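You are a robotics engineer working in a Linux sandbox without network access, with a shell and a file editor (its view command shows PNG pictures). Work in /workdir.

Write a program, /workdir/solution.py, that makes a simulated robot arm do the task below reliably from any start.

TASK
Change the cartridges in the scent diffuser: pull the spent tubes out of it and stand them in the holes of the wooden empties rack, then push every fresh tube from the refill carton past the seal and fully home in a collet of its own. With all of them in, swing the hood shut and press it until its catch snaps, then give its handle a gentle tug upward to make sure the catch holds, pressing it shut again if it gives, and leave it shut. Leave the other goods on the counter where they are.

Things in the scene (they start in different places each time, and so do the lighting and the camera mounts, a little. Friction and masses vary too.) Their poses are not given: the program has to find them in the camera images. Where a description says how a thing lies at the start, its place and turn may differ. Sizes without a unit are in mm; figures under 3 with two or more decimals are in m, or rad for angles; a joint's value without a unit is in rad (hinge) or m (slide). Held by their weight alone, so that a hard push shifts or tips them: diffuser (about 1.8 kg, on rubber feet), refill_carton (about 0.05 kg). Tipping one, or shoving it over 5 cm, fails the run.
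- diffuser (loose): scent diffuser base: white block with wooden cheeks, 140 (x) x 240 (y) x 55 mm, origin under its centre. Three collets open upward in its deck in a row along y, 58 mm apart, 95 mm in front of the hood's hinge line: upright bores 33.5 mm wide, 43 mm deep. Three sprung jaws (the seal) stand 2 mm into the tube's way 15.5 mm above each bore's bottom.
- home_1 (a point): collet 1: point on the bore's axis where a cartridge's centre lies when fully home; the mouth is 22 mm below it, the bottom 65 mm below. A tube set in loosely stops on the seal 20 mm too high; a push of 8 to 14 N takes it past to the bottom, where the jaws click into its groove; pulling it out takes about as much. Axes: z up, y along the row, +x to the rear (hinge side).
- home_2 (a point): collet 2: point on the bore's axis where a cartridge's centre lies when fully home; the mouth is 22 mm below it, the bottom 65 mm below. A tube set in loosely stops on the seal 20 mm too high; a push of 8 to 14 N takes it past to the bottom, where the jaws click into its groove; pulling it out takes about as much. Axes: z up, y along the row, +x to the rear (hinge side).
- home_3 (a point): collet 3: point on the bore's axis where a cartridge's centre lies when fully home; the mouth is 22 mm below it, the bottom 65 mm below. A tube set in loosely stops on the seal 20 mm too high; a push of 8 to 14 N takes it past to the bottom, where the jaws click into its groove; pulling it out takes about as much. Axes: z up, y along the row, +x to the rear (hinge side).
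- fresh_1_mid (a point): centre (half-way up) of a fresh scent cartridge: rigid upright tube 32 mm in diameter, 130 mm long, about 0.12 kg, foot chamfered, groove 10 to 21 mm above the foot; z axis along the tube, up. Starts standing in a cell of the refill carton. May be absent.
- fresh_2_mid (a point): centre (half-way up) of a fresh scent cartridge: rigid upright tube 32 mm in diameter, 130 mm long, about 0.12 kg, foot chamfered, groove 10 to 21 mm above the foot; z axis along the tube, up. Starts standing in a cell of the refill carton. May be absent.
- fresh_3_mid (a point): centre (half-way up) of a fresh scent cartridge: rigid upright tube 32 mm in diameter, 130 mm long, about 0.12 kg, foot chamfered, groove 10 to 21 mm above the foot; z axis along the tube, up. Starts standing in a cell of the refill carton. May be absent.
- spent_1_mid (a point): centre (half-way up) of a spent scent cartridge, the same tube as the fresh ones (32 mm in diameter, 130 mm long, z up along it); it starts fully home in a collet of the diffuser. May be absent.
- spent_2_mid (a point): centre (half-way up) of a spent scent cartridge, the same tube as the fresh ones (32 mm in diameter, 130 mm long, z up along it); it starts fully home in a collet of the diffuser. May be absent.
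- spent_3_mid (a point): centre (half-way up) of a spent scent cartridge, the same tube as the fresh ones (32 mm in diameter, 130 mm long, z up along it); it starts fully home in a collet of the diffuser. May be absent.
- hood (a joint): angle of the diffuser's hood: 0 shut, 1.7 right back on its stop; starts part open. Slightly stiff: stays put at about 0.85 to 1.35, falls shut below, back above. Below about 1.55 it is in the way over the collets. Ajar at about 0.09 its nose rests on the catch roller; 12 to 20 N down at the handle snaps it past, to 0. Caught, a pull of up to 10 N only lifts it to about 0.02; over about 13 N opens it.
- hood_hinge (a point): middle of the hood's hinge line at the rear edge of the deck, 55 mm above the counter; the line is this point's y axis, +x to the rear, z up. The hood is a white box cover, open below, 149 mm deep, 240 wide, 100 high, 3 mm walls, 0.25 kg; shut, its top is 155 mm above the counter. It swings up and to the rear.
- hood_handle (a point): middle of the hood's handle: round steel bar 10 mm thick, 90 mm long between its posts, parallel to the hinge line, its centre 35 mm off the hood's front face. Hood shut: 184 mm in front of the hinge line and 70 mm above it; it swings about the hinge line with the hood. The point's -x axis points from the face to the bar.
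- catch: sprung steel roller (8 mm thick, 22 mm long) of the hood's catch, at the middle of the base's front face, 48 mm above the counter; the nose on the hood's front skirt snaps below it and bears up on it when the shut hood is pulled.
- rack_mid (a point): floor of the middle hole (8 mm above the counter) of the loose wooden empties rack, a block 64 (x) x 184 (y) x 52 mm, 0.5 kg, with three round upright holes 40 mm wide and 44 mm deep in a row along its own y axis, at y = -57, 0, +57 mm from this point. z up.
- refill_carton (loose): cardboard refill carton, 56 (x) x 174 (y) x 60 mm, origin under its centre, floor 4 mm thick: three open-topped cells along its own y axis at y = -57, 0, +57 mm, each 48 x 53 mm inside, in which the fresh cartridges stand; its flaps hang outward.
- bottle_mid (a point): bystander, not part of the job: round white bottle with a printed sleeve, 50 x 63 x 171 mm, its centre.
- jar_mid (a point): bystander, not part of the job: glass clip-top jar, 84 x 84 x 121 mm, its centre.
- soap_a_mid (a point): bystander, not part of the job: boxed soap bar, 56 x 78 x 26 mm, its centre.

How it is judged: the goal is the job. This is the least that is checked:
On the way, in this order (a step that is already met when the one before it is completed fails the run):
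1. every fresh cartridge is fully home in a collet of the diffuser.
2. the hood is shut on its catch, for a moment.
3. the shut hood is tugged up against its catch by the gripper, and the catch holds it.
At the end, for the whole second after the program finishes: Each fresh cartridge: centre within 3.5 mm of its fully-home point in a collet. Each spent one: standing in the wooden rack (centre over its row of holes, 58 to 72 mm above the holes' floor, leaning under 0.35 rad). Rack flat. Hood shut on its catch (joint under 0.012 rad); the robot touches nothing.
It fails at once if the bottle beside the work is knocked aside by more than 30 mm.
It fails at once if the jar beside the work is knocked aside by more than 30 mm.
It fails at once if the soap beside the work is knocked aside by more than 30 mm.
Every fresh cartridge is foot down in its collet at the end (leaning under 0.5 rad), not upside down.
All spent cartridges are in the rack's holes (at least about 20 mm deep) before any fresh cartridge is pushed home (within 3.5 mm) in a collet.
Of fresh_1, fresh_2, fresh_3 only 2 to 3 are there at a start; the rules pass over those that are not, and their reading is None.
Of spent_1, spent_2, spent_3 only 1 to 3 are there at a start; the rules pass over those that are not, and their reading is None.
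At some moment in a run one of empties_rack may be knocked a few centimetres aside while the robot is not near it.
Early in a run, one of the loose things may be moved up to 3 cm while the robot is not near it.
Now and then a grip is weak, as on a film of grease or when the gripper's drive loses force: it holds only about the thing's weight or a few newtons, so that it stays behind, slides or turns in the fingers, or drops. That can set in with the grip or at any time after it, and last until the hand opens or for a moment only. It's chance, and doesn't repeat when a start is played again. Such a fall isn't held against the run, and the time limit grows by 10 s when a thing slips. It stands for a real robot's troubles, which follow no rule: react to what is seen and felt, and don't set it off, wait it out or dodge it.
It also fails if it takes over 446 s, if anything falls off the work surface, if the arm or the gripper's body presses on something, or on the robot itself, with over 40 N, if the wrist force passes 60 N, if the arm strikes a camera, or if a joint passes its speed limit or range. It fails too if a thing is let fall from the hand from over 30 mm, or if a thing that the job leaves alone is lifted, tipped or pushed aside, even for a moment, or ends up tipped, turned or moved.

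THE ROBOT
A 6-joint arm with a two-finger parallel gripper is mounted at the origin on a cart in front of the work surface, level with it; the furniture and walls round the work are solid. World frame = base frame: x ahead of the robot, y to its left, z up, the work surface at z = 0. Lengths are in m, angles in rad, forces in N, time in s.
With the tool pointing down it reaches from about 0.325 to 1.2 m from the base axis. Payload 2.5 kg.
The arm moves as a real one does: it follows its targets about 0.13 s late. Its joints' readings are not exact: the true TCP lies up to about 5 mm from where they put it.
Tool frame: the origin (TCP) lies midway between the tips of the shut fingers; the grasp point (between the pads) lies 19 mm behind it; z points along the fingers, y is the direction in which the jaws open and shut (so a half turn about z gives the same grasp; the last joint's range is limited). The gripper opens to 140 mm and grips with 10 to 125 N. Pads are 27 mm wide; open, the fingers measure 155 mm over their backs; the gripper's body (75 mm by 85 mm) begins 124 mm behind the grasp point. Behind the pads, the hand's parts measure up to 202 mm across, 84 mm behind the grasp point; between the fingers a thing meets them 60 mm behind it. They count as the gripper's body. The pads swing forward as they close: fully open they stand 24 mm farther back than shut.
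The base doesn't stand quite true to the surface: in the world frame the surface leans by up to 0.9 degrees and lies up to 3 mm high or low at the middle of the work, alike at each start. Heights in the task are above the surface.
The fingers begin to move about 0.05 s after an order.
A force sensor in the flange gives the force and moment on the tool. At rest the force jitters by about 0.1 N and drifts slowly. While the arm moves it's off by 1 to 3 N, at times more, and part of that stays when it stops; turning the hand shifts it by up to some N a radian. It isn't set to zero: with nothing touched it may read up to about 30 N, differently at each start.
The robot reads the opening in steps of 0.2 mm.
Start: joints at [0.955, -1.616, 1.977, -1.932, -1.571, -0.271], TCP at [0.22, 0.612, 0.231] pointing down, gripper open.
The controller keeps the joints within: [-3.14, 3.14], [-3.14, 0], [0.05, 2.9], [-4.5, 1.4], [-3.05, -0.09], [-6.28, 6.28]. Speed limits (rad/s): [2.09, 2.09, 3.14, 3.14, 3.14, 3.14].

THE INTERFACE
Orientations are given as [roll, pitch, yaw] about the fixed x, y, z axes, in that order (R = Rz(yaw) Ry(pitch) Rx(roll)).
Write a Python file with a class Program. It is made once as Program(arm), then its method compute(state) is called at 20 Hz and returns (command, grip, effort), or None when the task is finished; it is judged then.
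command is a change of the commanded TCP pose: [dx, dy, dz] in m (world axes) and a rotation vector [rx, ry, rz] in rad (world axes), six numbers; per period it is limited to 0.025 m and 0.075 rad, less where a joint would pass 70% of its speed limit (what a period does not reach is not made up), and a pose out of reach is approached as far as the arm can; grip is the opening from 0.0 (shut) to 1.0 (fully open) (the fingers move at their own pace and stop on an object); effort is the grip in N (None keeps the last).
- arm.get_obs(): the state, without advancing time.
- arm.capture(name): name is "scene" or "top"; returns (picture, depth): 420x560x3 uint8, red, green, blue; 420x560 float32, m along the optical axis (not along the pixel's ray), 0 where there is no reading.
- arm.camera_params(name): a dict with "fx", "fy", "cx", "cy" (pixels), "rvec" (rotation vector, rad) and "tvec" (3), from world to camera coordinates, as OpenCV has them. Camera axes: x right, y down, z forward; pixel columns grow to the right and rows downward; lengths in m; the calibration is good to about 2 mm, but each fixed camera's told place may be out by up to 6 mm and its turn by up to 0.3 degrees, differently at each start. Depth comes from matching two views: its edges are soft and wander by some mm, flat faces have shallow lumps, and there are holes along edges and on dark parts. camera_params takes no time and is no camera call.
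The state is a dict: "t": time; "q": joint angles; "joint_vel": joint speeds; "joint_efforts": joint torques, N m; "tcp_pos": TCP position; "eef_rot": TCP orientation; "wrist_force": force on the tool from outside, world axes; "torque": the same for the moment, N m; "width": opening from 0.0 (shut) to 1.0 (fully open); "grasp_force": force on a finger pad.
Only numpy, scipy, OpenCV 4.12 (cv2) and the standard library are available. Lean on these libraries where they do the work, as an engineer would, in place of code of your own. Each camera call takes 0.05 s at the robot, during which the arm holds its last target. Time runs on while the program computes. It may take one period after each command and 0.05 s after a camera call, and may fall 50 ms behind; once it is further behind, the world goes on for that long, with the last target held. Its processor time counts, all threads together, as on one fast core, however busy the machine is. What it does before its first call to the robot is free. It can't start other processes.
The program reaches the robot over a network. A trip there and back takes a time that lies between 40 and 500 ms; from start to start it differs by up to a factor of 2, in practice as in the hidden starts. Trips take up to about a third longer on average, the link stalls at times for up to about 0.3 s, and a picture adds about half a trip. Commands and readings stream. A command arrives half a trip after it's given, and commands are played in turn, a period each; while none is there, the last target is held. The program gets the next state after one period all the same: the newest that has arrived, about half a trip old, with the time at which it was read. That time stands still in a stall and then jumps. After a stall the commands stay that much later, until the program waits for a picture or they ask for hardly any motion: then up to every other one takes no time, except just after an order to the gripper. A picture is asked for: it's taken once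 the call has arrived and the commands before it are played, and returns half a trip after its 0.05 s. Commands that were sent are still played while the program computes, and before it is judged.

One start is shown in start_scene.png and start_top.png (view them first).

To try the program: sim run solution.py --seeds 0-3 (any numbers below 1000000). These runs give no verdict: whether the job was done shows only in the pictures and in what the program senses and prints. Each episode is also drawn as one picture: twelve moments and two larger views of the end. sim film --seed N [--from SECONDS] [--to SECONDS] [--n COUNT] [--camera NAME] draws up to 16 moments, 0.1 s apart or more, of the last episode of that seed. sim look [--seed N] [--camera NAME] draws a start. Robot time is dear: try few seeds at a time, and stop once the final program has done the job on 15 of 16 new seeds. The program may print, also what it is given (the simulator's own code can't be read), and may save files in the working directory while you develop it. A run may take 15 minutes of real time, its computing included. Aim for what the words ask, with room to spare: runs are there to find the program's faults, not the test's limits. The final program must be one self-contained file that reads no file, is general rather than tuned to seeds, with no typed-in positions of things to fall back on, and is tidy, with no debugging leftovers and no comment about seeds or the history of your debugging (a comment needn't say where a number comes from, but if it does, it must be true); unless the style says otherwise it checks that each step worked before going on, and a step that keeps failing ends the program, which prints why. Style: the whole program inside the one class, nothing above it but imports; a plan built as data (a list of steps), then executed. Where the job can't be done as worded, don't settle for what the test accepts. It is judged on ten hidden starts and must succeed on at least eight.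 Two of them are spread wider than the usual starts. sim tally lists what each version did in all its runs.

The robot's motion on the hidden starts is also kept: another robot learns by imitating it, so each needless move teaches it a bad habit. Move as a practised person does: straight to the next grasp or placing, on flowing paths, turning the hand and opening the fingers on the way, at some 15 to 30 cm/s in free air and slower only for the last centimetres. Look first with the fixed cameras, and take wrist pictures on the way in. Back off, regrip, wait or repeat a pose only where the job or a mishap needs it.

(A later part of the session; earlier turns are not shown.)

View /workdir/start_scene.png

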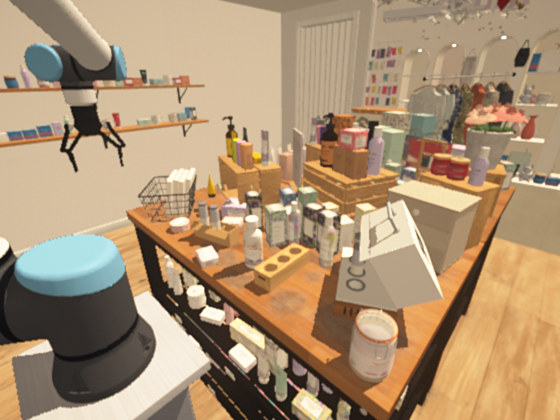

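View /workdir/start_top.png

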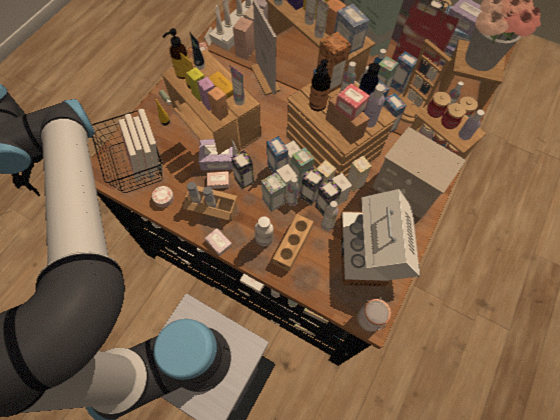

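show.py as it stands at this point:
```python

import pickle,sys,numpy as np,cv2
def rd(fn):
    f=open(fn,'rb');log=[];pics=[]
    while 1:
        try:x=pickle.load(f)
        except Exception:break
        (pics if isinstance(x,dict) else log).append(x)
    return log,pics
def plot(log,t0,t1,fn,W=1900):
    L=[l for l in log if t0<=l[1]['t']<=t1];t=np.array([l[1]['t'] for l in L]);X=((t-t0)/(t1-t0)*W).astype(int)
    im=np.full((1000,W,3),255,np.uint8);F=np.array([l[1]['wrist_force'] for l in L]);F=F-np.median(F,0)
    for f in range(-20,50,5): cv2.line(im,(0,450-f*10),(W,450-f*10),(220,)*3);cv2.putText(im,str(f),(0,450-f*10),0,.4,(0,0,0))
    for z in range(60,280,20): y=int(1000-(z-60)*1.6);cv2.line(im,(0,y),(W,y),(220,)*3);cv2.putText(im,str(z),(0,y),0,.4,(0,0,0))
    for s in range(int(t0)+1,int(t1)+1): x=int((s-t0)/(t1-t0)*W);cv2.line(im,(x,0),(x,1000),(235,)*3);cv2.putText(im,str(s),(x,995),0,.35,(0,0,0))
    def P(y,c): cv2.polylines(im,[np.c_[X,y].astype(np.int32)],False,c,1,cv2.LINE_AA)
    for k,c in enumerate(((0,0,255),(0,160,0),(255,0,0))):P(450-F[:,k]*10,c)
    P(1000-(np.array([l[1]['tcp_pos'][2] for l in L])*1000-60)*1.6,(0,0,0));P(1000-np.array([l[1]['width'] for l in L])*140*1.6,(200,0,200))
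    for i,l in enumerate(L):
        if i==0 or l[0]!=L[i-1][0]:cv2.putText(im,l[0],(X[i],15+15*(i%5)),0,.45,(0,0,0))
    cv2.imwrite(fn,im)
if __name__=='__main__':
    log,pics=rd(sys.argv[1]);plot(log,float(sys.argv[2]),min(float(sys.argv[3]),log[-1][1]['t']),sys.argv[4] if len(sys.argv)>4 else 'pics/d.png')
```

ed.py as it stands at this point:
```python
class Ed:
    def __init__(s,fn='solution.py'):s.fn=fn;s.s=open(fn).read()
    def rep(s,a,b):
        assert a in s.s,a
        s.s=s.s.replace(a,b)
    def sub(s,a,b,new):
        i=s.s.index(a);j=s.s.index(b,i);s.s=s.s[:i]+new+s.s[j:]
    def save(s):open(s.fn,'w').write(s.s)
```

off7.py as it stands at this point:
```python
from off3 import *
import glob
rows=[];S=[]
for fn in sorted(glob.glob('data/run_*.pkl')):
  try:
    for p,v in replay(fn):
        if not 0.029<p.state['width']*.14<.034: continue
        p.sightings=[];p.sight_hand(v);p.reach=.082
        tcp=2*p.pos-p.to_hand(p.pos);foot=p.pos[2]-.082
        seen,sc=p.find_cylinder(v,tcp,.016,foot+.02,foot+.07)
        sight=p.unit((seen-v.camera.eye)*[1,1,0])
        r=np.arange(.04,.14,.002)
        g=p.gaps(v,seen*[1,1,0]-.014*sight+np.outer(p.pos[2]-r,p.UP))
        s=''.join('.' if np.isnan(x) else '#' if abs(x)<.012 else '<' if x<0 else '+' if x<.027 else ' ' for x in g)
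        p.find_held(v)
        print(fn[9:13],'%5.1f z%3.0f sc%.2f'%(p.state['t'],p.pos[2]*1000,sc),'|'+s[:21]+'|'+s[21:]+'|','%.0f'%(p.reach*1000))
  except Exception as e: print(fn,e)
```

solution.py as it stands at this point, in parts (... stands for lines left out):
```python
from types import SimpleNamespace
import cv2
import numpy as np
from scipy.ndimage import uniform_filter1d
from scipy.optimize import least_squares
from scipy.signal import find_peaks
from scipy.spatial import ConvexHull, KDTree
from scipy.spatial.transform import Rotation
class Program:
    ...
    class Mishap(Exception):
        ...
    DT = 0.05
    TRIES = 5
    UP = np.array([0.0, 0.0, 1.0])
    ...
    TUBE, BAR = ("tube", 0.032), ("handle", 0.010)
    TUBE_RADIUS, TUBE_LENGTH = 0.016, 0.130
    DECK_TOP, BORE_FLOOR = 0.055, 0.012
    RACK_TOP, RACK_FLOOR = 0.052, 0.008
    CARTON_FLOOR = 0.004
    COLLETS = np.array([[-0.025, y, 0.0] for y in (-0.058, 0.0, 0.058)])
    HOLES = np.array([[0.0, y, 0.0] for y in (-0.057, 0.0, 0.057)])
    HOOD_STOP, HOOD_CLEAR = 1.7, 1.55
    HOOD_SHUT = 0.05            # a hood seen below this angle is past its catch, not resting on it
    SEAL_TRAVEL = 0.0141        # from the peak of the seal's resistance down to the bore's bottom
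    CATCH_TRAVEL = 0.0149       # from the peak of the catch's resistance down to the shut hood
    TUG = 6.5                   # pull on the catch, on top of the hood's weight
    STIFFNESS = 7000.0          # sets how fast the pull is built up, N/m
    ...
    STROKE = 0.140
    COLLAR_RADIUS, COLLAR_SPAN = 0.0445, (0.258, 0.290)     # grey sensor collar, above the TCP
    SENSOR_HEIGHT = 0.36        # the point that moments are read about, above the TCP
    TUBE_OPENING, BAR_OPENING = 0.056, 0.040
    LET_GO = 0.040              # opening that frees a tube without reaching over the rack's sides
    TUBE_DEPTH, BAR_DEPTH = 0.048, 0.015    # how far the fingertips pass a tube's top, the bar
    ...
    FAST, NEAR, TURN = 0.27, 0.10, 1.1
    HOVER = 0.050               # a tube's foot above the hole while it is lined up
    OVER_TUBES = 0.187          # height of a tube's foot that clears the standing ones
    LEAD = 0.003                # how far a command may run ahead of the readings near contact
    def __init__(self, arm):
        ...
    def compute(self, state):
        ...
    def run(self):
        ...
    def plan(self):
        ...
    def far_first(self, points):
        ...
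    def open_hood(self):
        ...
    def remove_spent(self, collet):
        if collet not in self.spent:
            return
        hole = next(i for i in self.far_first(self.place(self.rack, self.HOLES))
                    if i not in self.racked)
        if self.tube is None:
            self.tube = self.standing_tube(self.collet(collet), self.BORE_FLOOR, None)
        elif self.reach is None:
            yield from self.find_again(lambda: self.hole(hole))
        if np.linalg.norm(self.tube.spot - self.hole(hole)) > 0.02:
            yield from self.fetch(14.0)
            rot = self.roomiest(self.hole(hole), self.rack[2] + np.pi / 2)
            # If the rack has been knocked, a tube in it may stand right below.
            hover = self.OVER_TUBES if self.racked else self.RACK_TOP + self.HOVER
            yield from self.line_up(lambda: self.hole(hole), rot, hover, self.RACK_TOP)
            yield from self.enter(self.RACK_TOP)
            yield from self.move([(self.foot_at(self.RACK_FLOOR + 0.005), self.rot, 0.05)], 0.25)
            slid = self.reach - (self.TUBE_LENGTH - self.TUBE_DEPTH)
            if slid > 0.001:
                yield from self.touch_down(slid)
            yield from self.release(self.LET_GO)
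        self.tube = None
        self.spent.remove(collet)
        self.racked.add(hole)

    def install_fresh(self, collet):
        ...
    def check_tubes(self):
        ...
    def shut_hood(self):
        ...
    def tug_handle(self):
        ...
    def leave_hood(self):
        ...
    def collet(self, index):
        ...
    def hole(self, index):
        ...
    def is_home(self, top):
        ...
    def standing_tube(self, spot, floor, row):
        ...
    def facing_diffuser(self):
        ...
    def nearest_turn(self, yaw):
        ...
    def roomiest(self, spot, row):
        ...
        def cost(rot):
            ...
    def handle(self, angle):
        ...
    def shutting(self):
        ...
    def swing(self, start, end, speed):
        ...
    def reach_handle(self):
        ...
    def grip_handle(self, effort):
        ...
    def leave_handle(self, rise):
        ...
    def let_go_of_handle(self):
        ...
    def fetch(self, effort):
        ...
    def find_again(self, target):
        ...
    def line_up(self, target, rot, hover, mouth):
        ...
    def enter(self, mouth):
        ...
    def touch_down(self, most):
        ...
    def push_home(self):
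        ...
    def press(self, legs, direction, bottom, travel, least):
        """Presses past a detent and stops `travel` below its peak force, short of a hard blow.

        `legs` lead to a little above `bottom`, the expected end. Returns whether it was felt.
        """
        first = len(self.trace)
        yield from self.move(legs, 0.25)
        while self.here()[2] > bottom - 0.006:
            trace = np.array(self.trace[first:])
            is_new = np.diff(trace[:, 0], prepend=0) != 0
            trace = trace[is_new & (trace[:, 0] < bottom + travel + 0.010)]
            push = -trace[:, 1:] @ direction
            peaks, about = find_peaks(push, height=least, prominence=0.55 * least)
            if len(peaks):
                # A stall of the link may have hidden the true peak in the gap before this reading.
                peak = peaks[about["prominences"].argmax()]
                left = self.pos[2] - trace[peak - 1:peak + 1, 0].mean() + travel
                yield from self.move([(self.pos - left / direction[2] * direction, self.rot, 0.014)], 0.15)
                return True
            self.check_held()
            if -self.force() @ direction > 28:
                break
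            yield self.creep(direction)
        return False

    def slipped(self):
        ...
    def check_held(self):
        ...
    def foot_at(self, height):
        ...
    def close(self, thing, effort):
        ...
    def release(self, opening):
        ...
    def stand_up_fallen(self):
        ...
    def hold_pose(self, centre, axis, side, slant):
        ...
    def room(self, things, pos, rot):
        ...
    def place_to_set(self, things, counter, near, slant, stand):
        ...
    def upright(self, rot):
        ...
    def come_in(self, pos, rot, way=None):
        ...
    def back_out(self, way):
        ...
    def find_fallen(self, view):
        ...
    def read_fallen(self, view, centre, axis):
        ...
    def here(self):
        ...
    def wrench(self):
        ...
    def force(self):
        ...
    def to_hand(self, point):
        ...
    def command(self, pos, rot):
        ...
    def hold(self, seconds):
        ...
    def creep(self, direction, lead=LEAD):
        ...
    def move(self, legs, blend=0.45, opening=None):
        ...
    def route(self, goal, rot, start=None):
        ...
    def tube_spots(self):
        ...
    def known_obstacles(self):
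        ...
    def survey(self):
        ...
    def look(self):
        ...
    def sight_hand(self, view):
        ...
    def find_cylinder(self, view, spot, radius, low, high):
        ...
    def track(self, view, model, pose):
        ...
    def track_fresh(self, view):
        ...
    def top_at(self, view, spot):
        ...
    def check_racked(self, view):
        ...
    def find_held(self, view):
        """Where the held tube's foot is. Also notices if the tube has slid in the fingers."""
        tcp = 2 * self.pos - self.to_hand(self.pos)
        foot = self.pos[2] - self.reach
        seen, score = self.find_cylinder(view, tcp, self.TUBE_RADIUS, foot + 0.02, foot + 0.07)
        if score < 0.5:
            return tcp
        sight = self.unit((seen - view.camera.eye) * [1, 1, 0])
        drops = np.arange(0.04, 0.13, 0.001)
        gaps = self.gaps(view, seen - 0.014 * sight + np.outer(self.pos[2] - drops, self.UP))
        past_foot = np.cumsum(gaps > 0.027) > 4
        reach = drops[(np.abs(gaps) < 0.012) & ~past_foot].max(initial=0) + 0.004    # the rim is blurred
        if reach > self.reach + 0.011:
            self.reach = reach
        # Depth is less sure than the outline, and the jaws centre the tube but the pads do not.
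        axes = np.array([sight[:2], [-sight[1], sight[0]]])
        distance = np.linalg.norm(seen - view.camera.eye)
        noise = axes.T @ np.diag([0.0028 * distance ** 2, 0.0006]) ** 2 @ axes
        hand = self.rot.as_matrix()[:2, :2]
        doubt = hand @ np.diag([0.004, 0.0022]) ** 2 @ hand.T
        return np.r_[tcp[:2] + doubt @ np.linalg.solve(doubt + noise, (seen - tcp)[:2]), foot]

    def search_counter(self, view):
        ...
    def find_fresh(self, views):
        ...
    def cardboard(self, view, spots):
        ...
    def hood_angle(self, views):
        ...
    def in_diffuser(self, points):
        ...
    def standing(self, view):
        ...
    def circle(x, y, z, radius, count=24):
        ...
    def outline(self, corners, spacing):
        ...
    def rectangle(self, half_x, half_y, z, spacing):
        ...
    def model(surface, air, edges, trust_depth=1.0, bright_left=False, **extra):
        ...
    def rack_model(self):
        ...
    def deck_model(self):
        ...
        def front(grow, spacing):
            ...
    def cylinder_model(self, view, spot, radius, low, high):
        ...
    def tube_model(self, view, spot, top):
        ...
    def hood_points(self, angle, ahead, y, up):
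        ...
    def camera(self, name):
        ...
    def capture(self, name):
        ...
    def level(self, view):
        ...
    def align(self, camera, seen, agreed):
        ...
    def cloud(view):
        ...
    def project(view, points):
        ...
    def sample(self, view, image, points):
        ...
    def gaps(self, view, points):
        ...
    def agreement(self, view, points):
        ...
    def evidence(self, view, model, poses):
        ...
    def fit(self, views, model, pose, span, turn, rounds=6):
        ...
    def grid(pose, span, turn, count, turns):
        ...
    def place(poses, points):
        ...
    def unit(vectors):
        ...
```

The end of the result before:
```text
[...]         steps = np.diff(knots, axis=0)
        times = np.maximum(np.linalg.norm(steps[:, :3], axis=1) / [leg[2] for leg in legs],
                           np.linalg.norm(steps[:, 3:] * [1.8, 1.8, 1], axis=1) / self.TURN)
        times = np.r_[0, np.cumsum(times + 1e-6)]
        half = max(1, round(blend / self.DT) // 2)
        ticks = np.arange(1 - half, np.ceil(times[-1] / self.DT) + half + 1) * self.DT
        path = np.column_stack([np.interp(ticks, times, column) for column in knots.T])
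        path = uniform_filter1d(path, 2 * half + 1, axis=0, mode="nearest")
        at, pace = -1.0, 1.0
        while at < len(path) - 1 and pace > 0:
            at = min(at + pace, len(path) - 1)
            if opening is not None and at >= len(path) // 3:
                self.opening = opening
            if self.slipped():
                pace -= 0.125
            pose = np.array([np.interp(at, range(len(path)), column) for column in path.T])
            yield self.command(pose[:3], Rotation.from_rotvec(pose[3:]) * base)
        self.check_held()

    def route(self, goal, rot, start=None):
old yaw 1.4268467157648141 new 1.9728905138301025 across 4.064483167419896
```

```bash
cd /workdir && sim run solution.py --seeds 204-211 2>&1 | tail -60
```

```text
seed 204: ran (80.17 s, 1.84 s of it while the program computed)
  peaks (forces smoothed over 0.04 s; joint_speed as a share of its limit): {'wrist_N': 18.85, 'joint_speed': 0.34}
  printed:
    done: cartridges changed, hood shut, catch tested
seed 205: ran (83.37 s, 1.73 s of it while the program computed)
  peaks (forces smoothed over 0.04 s; joint_speed as a share of its limit): {'wrist_N': 19.26, 'joint_speed': 0.42}
  printed:
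    done: cartridges changed, hood shut, catch tested
seed 206: ran (92.19 s, 2.04 s of it while the program computed)
  peaks (forces smoothed over 0.04 s; joint_speed as a share of its limit): {'wrist_N': 22.87, 'joint_speed': 0.36}
  printed:
    done: cartridges changed, hood shut, catch tested
seed 207: ran (76.22 s, 1.48 s of it while the program computed)
  peaks (forces smoothed over 0.04 s; joint_speed as a share of its limit): {'wrist_N': 15.62, 'joint_speed': 0.41}
  printed:
    done: cartridges changed, hood shut, catch tested
seed 208: ran (77.2 s, 1.77 s of it while the program computed)
  peaks (forces smoothed over 0.04 s; joint_speed as a share of its limit): {'wrist_N': 16.4, 'joint_speed': 0.36}
  printed:
    24.8 s, remove_spent: the tube slipped out of the fingers
    done: cartridges changed, hood shut, catch tested
seed 209: ran (74.28 s, 1.73 s of it while the program computed)
  peaks (forces smoothed over 0.04 s; joint_speed as a share of its limit): {'wrist_N': 43.46, 'joint_speed': 0.34}
  printed:
    45.4 s, install_fresh: the tube was not felt to pass the seal
    done: cartridges changed, hood shut, catch tested
seed 210: ran (59.96 s, 1.5 s of it while the program computed)
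  peaks (forces smoothed over 0.04 s; joint_speed as a share of its limit): {'wrist_N': 22.67, 'joint_speed': 0.41}
  printed:
    done: cartridges changed, hood shut, catch tested
seed 211: ran (97.54 s, 1.93 s of it while the program computed)
  peaks (forces smoothed over 0.04 s; joint_speed as a share of its limit): {'wrist_N': 22.02, 'joint_speed': 0.33}
  printed:
    done: cartridges changed, hood shut, catch tested
seed 204 drawn, picture: /workdir/pics/film_120_204.png
seed 205 drawn, picture: /workdir/pics/film_120_205.png
seed 206 drawn, picture: /workdir/pics/film_120_206.png
seed 207 drawn, picture: /workdir/pics/film_120_207.png
seed 208 drawn, picture: /workdir/pics/film_120_208.png
seed 209 drawn, picture: /workdir/pics/film_120_209.png
seed 210 drawn, picture: /workdir/pics/film_120_210.png
seed 211 drawn, picture: /workdir/pics/film_120_211.png
8 run
```

```bash
cd /workdir && cat > ends.py <<'E'
import sys,cv2,numpy as np,glob
ims=[]
for s in sys.argv[1:]:
    fn=max(glob.glob('pics/film_*_%s.png'%s),key=lambda f:int(f.split('_')[1]));im=cv2.imread(fn)
    a=cv2.resize(im[800:1060,120:440],None,fx=1.2,fy=1.2);b=cv2.resize(im[830:1090,740:1080],None,fx=1.2,fy=1.2);x=np.hstack([a,b]);cv2.putText(x,s,(5,25),0,.8,(0,255,255),2);ims.append(x)
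cv2.imwrite('pics/ends.png',np.vstack([np.hstack(ims[i:i+2]) for i in range(0,len(ims),2)]))
E
python3 ends.py 204 205 206 207 208 209 210 211; sim film --seed 209 --from 37 --to 53 --n 16 --camera scene | tail -1
```

View /workdir/pics/ends.png

```text
picture: /workdir/pics/part_4_209.png
```

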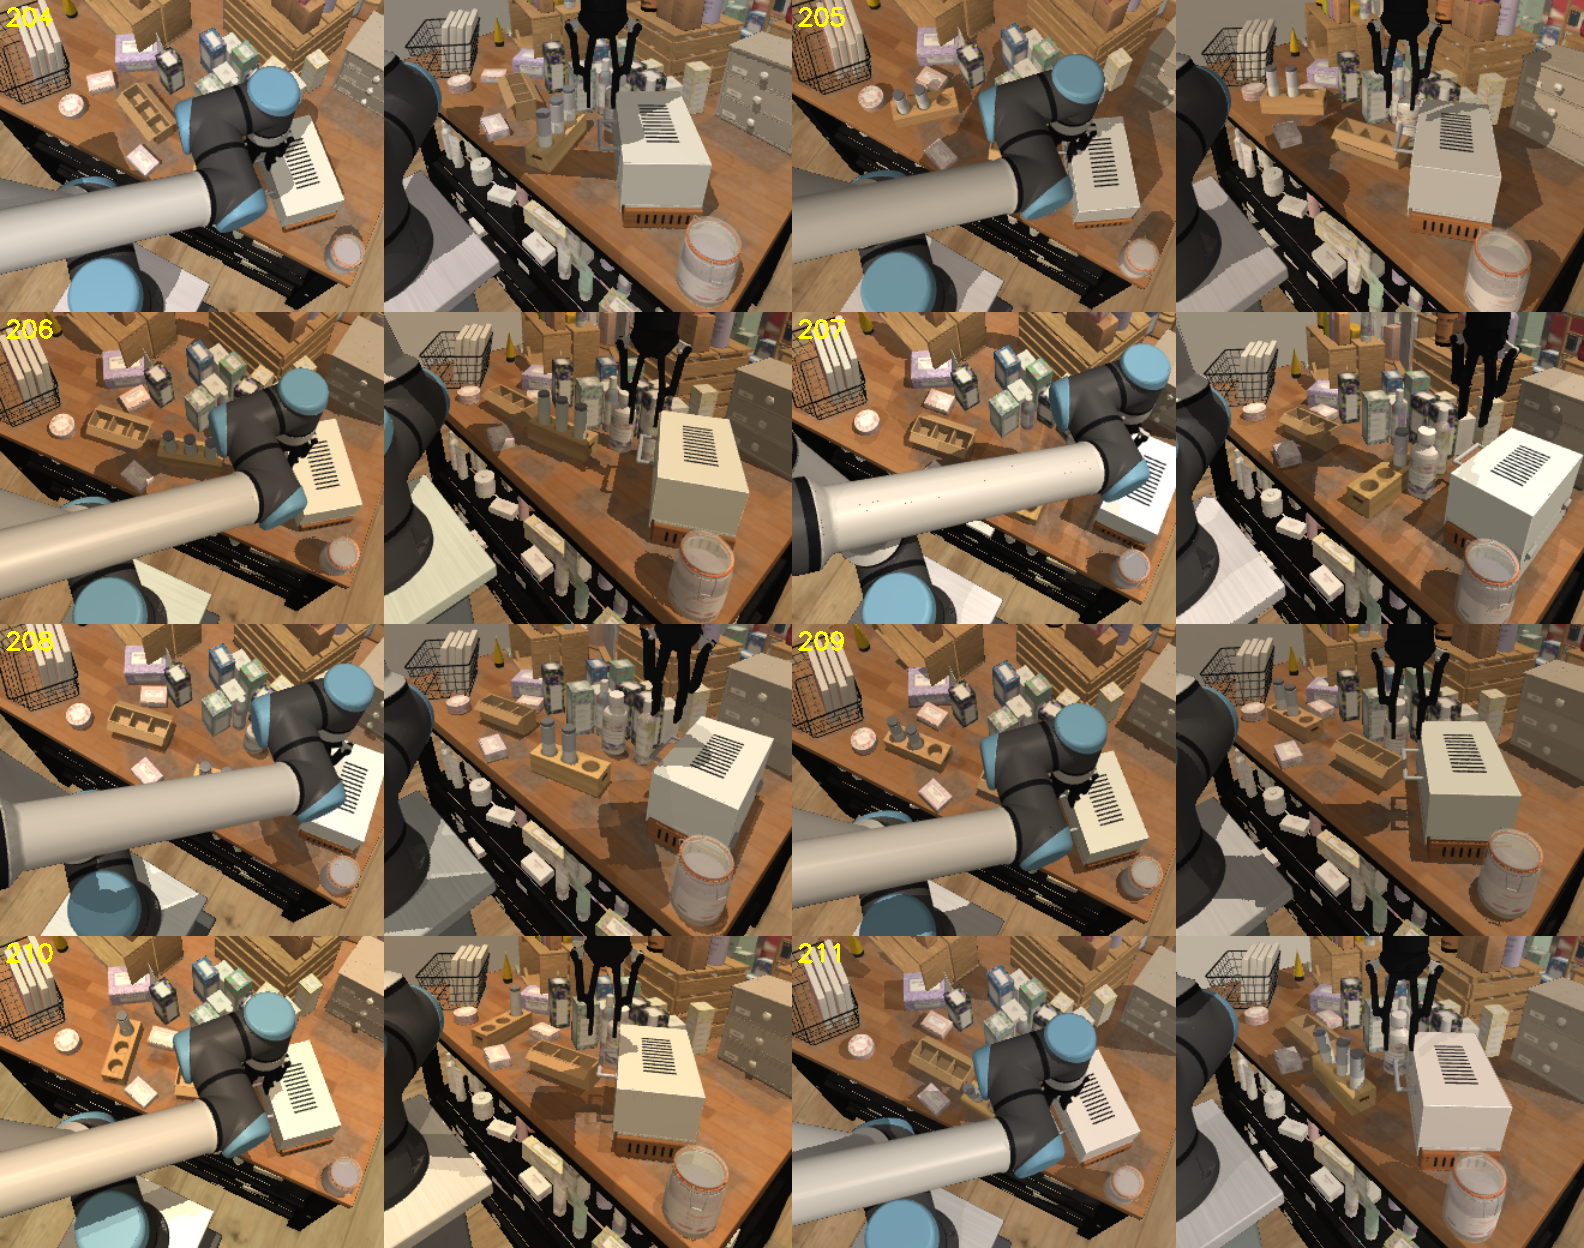

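```bash
cd /workdir && sim run dev.py --seeds 209 2>&1 | tail -32
```

View /workdir/pics/part_4_209.png

```text
seed 209: ran (72.93 s, 2.11 s of it while the program computed)
  peaks (forces smoothed over 0.04 s; joint_speed as a share of its limit): {'wrist_N': 22.14, 'joint_speed': 0.33}
  printed:
    /workdir/data/run_6086.pkl
    6.9 look hood 1.04 hand [1.7 3. ] d [0. 0. 0.] r [-15.2   9.7  13.5] [177, 143, 143]
    11.5 look hood 1.68 hand [0.9 3.5] d [0. 0. 0.] r [0. 0. 0.] [None, 141, 141]
    18.2 look hood 1.70 hand [0.1 5.5] d [0. 0. 0.] r [0. 0. 0.] [None, None, 143]
       held [-2.1  0.1] reach 82>82
       enter 2.1s peak 0.6 [0.  1.  0.1] moved [0. 0.]
    30.2 look hood 1.69 hand [0.2 4.1] d [0. 0. 0.] r [0. 0. 0.] [None, None, None]
       held [ 2.4 -2.5] reach 82>82
       enter 2.3s peak 4.5 [ 1.1 -2.   3.6] moved [0. 0.]
    40.9 look hood 1.70 hand [1.1 2.6] d [0. 0. 0.] r [0. 0. 0.] [None, None, 144]
       held [ 1.4 -1.1] reach 82>82
       enter 2.1s peak 0.7 [-0.  -0.6  0.5] moved [0. 0.]
       press 2.4s peak 6.1 at 14.2, end 0.4 [-0.5 -0.7  1.3]
    51.8 look hood 1.71 hand [1.  2.9] d [0. 0. 0.] r [0. 0. 0.] [None, 135, None]
       held [2.6 0.4] reach 82>82
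       enter 2.1s peak 0.5 [-0.1  0.2  0.3] moved [0. 0.]
       press 2.2s peak 6.5 at 15.2, end 1.4 [-0.2 -0.2  1.5]
    59.6 look hood 1.70 hand [1.7 3.3] d [0. 0. 0.] r [0. 0. 0.] [None, 142, 140]
       press 2.3s peak 16.4 at 12.3, end -2.3 [ 3.2  1.8 -6. ]
       tug 4.1s lag 0.50 [ 5.2 -0.5  0.6  0.7  0.6  0.6  0.6  0.9  1.   1.7  4.5  7.   7.9  7.8] rise 4.8
    71.4 look hood 0.02 hand [1.  3.1] d [0. 0. 0.] r [0. 0. 0.] [155, 156, 156]
    done: cartridges changed, hood shut, catch tested
seed 209 drawn, picture: /workdir/pics/film_121_209.png
1 run
```

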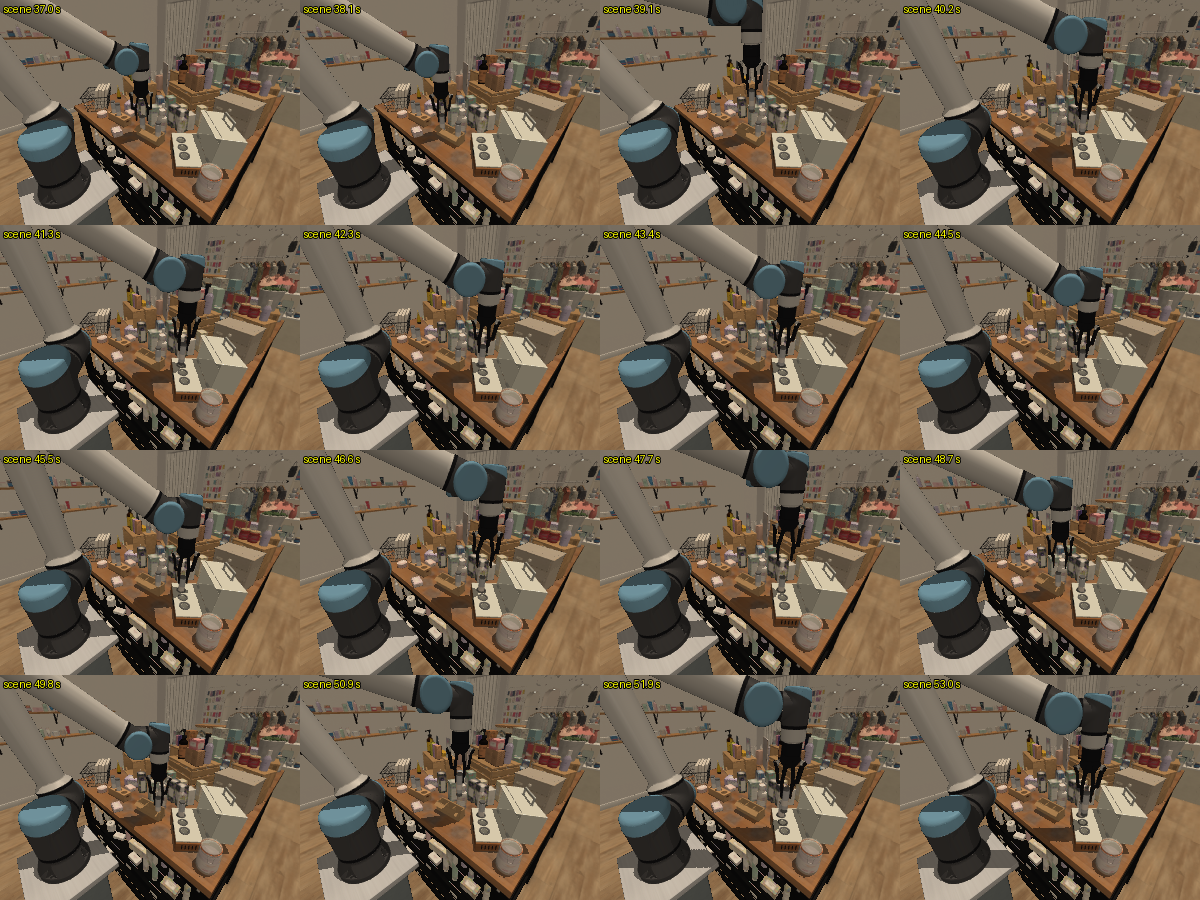

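```bash
cd /workdir && python3 - <<'E'
import glob,numpy as np
from show import rd
from scipy.signal import find_peaks
np.set_printoptions(precision=1,suppress=True,linewidth=220)
n=0
for fn in sorted(glob.glob('data/run_*.pkl')):
    log,pics=rd(fn);i=0
    while i<len(log):
        if log[i][0]=='press':
            j=i
            while j<len(log) and log[j][0]=='press':j+=1
            L=log[i:j];i=j
            if L[0][1]['width']<.15:continue
            tare=np.array([p for p in pics if p['st']['t']<L[0][1]['t']][-1]['st']['wrist_force'])
            z=np.array([l[1]['tcp_pos'][2]-L[-1][2][2] for l in L])*1000;f=np.array([l[1]['wrist_force'][2]-tare[2] for l in L])
            k=np.r_[True,np.diff(z)!=0]&(z<32);z,f=z[k],f[k];n+=1
            pk=find_peaks(f,height=3.5,prominence=1.9)[0]
            if len(pk)!=1 or n%12==0:print(fn,z[pk],f[pk],'\n  ',z[:22],'\n  ',f[:22])
        else:i+=1
print(n)
E
```

```text
data/run_3008.pkl [13.8] [6.9] 
   [30.9 28.7 27.  25.3 23.8 22.  20.6 19.4 18.5 17.5 16.8 16.1 15.6 14.8 14.2 13.8 13.4 12.1 11.6 10.8 10.2  9.1] 
   [ 0.3  0.5  0.2  1.1  0.4 -0.3  0.2  0.8  0.7  0.5  0.7  1.2  1.5  6.   6.6  6.9  6.1  4.3  3.3  2.6  2.1  2.1]
data/run_5327.pkl [13.8] [7.6] 
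   [31.7 30.1 28.5 26.2 24.5 23.4 21.  20.1 18.9 17.7 17.  16.4 15.6 15.3 14.7 13.8 13.4 12.3 11.9 11.1 10.2  9.2] 
   [ 0.3  0.5 -0.1  0.1  0.2 -0.4 -0.  -0.1  0.1  0.3 -0.2  0.5  1.8  2.6  4.4  7.6  6.9  4.5  4.   2.9  2.   2.2]
data/run_6830.pkl [13.8] [6.7] 
   [32.  31.7 30.  29.  27.6 25.9 24.3 22.5 21.1 19.5 16.3 15.9 15.  13.8 13.1 12.5 11.7 11.3 10.9 10.2  8.7  8.3] 
   [0.7 1.  1.2 1.2 0.8 0.2 0.6 0.7 0.9 0.2 0.6 1.  3.7 6.7 5.9 4.8 3.5 3.  2.4 2.  1.5 1.7]
data/run_9583.pkl [13.8] [8.3] 
   [31.1 28.2 27.7 26.7 25.8 24.9 24.2 23.6 22.9 22.3 21.6 20.9 20.2 19.5 18.4 17.7 17.  16.4 15.3 15.2 15.1 15.1] 
   [-0.4  0.6  0.1  0.4  0.1  0.2  0.3  0.5  0.7  0.9  0.7  0.8  0.9  0.5  1.1  0.9  1.1  0.5  4.9  5.   5.3  5.3]
54
```

```bash
cd /workdir && cat > e16.py <<'E'
from ed import Ed
e=Ed()
e.rep("""        first = len(self.trace)
        yield from self.move(legs, 0.25)
""","""        first = len(self.trace)
        approach = self.move(legs, 0.25)
        yield next(approach)
""")
e.rep("bottom + travel + 0.010)]","bottom + travel + 0.018)]")
e.rep("""            yield self.creep(direction)
        return False""","""            command = next(approach, None)
            yield self.creep(direction) if command is None else command
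        return False""")
e.rep(""".max(initial=0) + 0.004    # the rim is blurred
        if reach > self.reach + 0.011:""",""".max(initial=0) + 0.006    # the rim is blurred
        if reach > self.reach + 0.009:""")
e.rep("self.foot_at(self.RACK_FLOOR + 0.005)","self.foot_at(self.RACK_FLOOR + 0.008)")
e.save()
E
python3 e16.py; sed -n '/def press/,/def slipped/p' solution.py; python3 off7.py | awk '$NF!=82'
cat > sliderig.py <<'E'
import sys; sys.path.insert(0,'/workdir')
import numpy as np, dev
class Program(dev.Program):
    """Grips tubes higher than the program believes, as if they had slid down."""
    k=0
    def fetch(s,e):
        d=[.007,.011,.018][s.k%3];s.k+=1;print('   SLID',d);s.tube.top+=d
        yield from super().fetch(e)
        s.tube.top-=d
    def find_held(s,v):
        r=s.reach;f=super().find_held(v)
        if s.fresh_hand and s.reach<.097:s.reach=r
        return f
    @property
    def fresh_hand(s):return not s.spent
E
sim run sliderig.py --seeds 23 | tail -45
```

```text
    def press(self, legs, direction, bottom, travel, least):
        """Presses past a detent and stops `travel` below its peak force, short of a hard blow.

        `legs` lead to a little above `bottom`, the expected end. Returns whether it was felt.
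        """
        first = len(self.trace)
        approach = self.move(legs, 0.25)
        yield next(approach)
        while self.here()[2] > bottom - 0.006:
            trace = np.array(self.trace[first:])
            is_new = np.diff(trace[:, 0], prepend=0) != 0
            trace = trace[is_new & (trace[:, 0] < bottom + travel + 0.018)]
            push = -trace[:, 1:] @ direction
            peaks, about = find_peaks(push, height=least, prominence=0.55 * least)
            if len(peaks):
                # A stall of the link may have hidden the true peak in the gap before this reading.
                peak = peaks[about["prominences"].argmax()]
                left = self.pos[2] - trace[peak - 1:peak + 1, 0].mean() + travel
                yield from self.move([(self.pos - left / direction[2] * direction, self.rot, 0.014)], 0.15)
                return True
            self.check_held()
            if -self.force() @ direction > 28:
                break
            command = next(approach, None)
            yield self.creep(direction) if command is None else command
        return False

    def slipped(self):
seed 23: ran (104.62 s, 2.24 s of it while the program computed)
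  peaks (forces smoothed over 0.04 s; joint_speed as a share of its limit): {'wrist_N': 23.0, 'joint_speed': 0.32}
  printed:
    /workdir/data/run_3207.pkl
    6.9 look hood 1.24 hand [2.3 4.5] d [0. 0. 0.] r [0. 0. 0.] [142, 142, 140]
    10.7 look hood 1.70 hand [2.9 4.5] d [0. 0. 0.] r [0. 0. 0.] [142, 140, 142]
       SLID 0.007
    16.4 look hood 1.71 hand [0.3 4.5] d [0. 0. 0.] r [0. 0. 0.] [None, 141, 141]
       held [ 0.1 -0.7] reach 82>82
       enter 2.1s peak 0.7 [-0.1  0.4  0.6] moved [0. 0.]
       SLID 0.011
    24.7 s, remove_spent: the tube slipped out of the fingers
    25.9 look hood 1.70 hand [1.1 4.7] d [0. 0. 0.] r [0. 0. 0.] [None, 141, 142]
       SLID 0.018
    30.6 look hood 1.70 hand [0.3 5. ] d [0. 0. 0.] r [0. 0. 0.] [None, None, 141]
       held [ 1.5 -3.2] reach 82>98
       enter 2.2s peak 0.4 [-0.  -0.1  0.4] moved [0. 0.]
       SLID 0.007
    44.0 look hood 1.70 hand [0.3 4.9] d [0. 0. 0.] r [-23.9  -0.4 -23.7] [None, None, None]
       held [ 0.7 -1.9] reach 82>82
       enter 2.2s peak 0.9 [ 0.  -0.1  0.3] moved [0. 0.]
       SLID 0.011
    56.7 look hood 1.70 hand [2.2 3.6] d [0. 0. 0.] r [0. 0. 0.] [None, None, 137]
       held [ 0.3 -0.6] reach 82>95
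       enter 2.1s peak 0.7 [-0.2 -0.2  0.1] moved [0. 0.]
       press 1.2s peak 6.1 at 24.9, end 13.4 [-0.  -0.1  2. ]
       SLID 0.018
    69.2 look hood 1.70 hand [1.8 3.9] d [0. 0. 0.] r [0. 0. 0.] [None, 150, 140]
       held [ 0.1 -1.5] reach 82>108
       enter 2.1s peak 0.3 [ 0.2 -0.5 -0.2] moved [0. 0.]
       press 3.0s peak 6.0 at 8.9, end -5.0 [-0.5 -0.1  1.4]
       SLID 0.007
    84.1 look hood 1.71 hand [2. 4.] d [0. 0. 0.] r [0. 0. 0.] [None, 141, 143]
       held [-0.6 -0.6] reach 82>92
       enter 2.1s peak 0.6 [ 0.1 -0.3  0.1] moved [0. 0.]
       press 1.5s peak 6.8 at 22.6, end 9.3 [-1.6  0.7  2.4]
    91.2 look hood 1.70 hand [3.7 4.4] d [0. 0. 0.] r [0. 0. 0.] [142, 140, 141]
       press 2.3s peak 17.3 at 12.6, end -2.1 [-1.1 -3.6 -7.7]
       tug 4.2s lag 0.51 [6.4 0.6 1.3 1.2 1.4 1.3 1.4 1.3 1.5 2.1 4.9 7.5 8.9 9.  6.3] rise 4.8
    103.1 look hood -0.00 hand [1.3 4.2] d [0. 0. 0.] r [0. 0. 0.] [155, 157, 155]
    done: cartridges changed, hood shut, catch tested
seed 23 drawn, picture: /workdir/pics/film_122_23.png
1 run
```

```bash
cd /workdir && md5sum solution.py && sim run solution.py --seeds 212-219 2>&1 | grep -v "drawn\|printed:"; python3 ends.py 212 213 214 215 216 217 218 219
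```

View /workdir/pics/ends.png

```text
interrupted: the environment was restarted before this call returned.
```

```text
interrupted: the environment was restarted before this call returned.
```

Call bash:
```json
{"restart": true}
```

```bash
cd /workdir && md5sum solution.py && wc -l solution.py && python3 -c "import solution" && grep -n "dbg\|self.raw\|self.log\|seed" solution.py; grep -n "approach\|LET_GO" solution.py; pgrep -af "sim run" | head; ls -lt --time-style=full-iso pics | head -12; timeout 30 sim tally | tail -12
```

```text
b3d104df61be9af46881337a72ca29cf  solution.py
1136 solution.py
46:    LET_GO = 0.040              # opening that frees a tube without reaching over the rack's sides
146:            yield from self.release(self.LET_GO)
396:        approach = self.move(legs, 0.25)
397:        yield next(approach)
413:            command = next(approach, None)
total 112472
-rw-r--r-- 1 agent agent 1230872 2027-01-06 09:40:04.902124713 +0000 film_122_23.png
-rw-r--r-- 1 agent agent 1202790 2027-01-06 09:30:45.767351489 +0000 film_121_209.png
-rw-r--r-- 1 agent agent  636284 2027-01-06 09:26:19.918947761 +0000 part_4_209.png
-rw-r--r-- 1 agent agent 2998960 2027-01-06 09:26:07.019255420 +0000 ends.png
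-rw-r--r-- 1 agent agent 1302485 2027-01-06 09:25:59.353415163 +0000 film_120_211.png
-rw-r--r-- 1 agent agent 1286547 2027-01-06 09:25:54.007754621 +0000 film_120_210.png
-rw-r--r-- 1 agent agent 1202556 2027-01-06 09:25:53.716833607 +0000 film_120_209.png
-rw-r--r-- 1 agent agent 1263546 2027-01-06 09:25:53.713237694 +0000 film_120_208.png
-rw-r--r-- 1 agent agent 1323521 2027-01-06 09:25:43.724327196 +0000 film_120_207.png
-rw-r--r-- 1 agent agent 1242358 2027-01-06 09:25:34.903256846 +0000 film_120_206.png
-rw-r--r-- 1 agent agent 1244598 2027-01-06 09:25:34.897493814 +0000 film_120_205.png
version 6, dev.py: 1 runs, on seeds 5; peak wrist force 39 N, highest fall 1 mm, largest shift of a thing to be left alone 0 mm
version 7, dev.py: 4 runs, on seeds 0-3; peak wrist force 67 N, highest fall 3 mm, largest shift of a thing to be left alone 0 mm
version 8, dev.py: 10 runs, on seeds 0,2-4,12-17; peak wrist force 32 N, highest fall 11 mm, largest shift of a thing to be left alone 0 mm
version 9, drop.py: 2 runs, on seeds 9,11; peak wrist force 30 N, highest fall 4 mm, largest shift of a thing to be left alone 0 mm
version 10, cap.py: 65 runs, on seeds 100-163,203; peak wrist force 0 N, highest fall 0 mm, largest shift of a thing to be left alone 1 mm
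version 11, dev.py: 7 runs, on seeds 20-23,200,203,209; peak wrist force 37 N, highest fall 4 mm, largest shift of a thing to be left alone 0 mm
version 12, drop.py: 3 runs, on seeds 21-22; peak wrist force 30 N, highest fall 3 mm, largest shift of a thing to be left alone 0 mm
version 13, hoodrig.py: 1 runs, on seeds 24; peak wrist force 24 N, highest fall 1 mm, largest shift of a thing to be left alone 0 mm
version 14, solution.py: 4 runs, on seeds 200-203; peak wrist force 37 N, highest fall 2 mm, largest shift of a thing to be left alone 0 mm
version 15, solution.py: 8 runs, on seeds 204-211; peak wrist force 44 N, highest fall 2 mm, largest shift of a thing to be left alone 4 mm
version 16, sliderig.py: 1 runs, on seeds 23; peak wrist force 23 N, highest fall 0 mm, largest shift of a thing to be left alone 0 mm
version 17, solution.py as it stands: 4 runs, on seeds 212-215; peak wrist force 11 N, highest fall 3 mm, largest shift of a thing to be left alone 0 mm
```

```bash
cd /workdir && timeout 480 sim run solution.py --seeds 216-219 > final1.txt 2>&1; grep -v "drawn\|printed:" final1.txt; timeout 20 python3 ends.py 216 217 218 219; timeout 20 sim tally | tail -1
```

```text
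seed 216: ran (86.28 s, 1.66 s of it while the program computed)
  peaks (forces smoothed over 0.04 s; joint_speed as a share of its limit): {'wrist_N': 23.01, 'joint_speed': 0.34}
    done: cartridges changed, hood shut, catch tested
seed 217: ran (69.34 s, 1.83 s of it while the program computed)
  peaks (forces smoothed over 0.04 s; joint_speed as a share of its limit): {'wrist_N': 19.27, 'joint_speed': 0.32}
    done: cartridges changed, hood shut, catch tested
seed 218: ran (73.88 s, 1.48 s of it while the program computed)
  peaks (forces smoothed over 0.04 s; joint_speed as a share of its limit): {'wrist_N': 24.66, 'joint_speed': 0.33}
    done: cartridges changed, hood shut, catch tested
seed 219: ran (94.77 s, 1.62 s of it while the program computed)
  peaks (forces smoothed over 0.04 s; joint_speed as a share of its limit): {'wrist_N': 21.32, 'joint_speed': 0.46}
    done: cartridges changed, hood shut, catch tested
4 run
version 17, solution.py as it stands: 8 runs, on seeds 212-219; peak wrist force 25 N, highest fall 5 mm, largest shift of a thing to be left alone 0 mm
```

View /workdir/pics/ends.png

```bash
cd /workdir && timeout 410 sim run solution.py --seeds 212-215 > final2.txt 2>&1; grep -v "drawn\|printed:" final2.txt; sed 's#pics/ends.png#pics/ends2.png#' ends.py > ends2.py; timeout 15 python3 ends2.py 212 213 214 215; timeout 15 sim tally | tail -1; md5sum solution.py
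```

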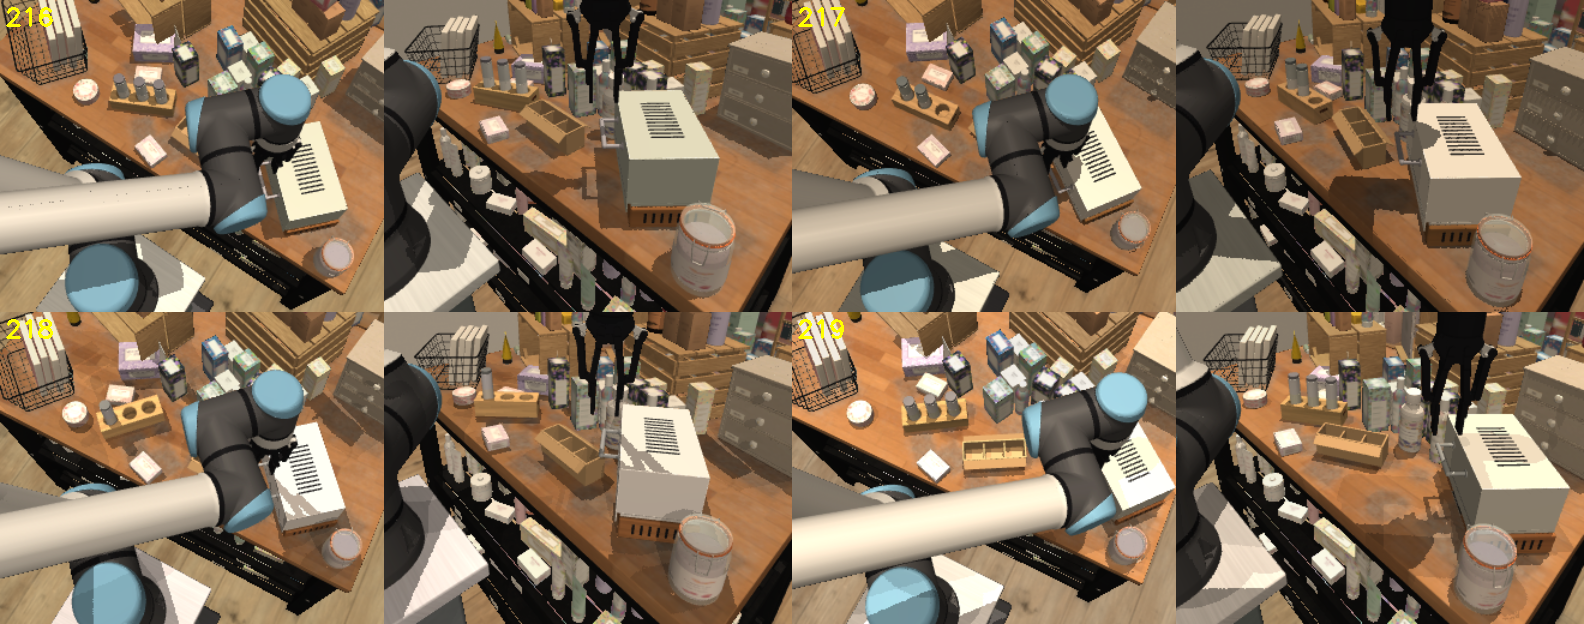

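```text
version 17, solution.py as it stands: 11 runs, on seeds 212-219; peak wrist force 25 N, highest fall 5 mm, largest shift of a thing to be left alone 0 mm
b3d104df61be9af46881337a72ca29cf  solution.py
Traceback (most recent call last):
  File "/workdir/ends2.py", line 4, in <module>
    fn=max(glob.glob('pics/film_*_%s.png'%s),key=lambda f:int(f.split('_')[1]));im=cv2.imread(fn)
ValueError: max() iterable argument is empty
```

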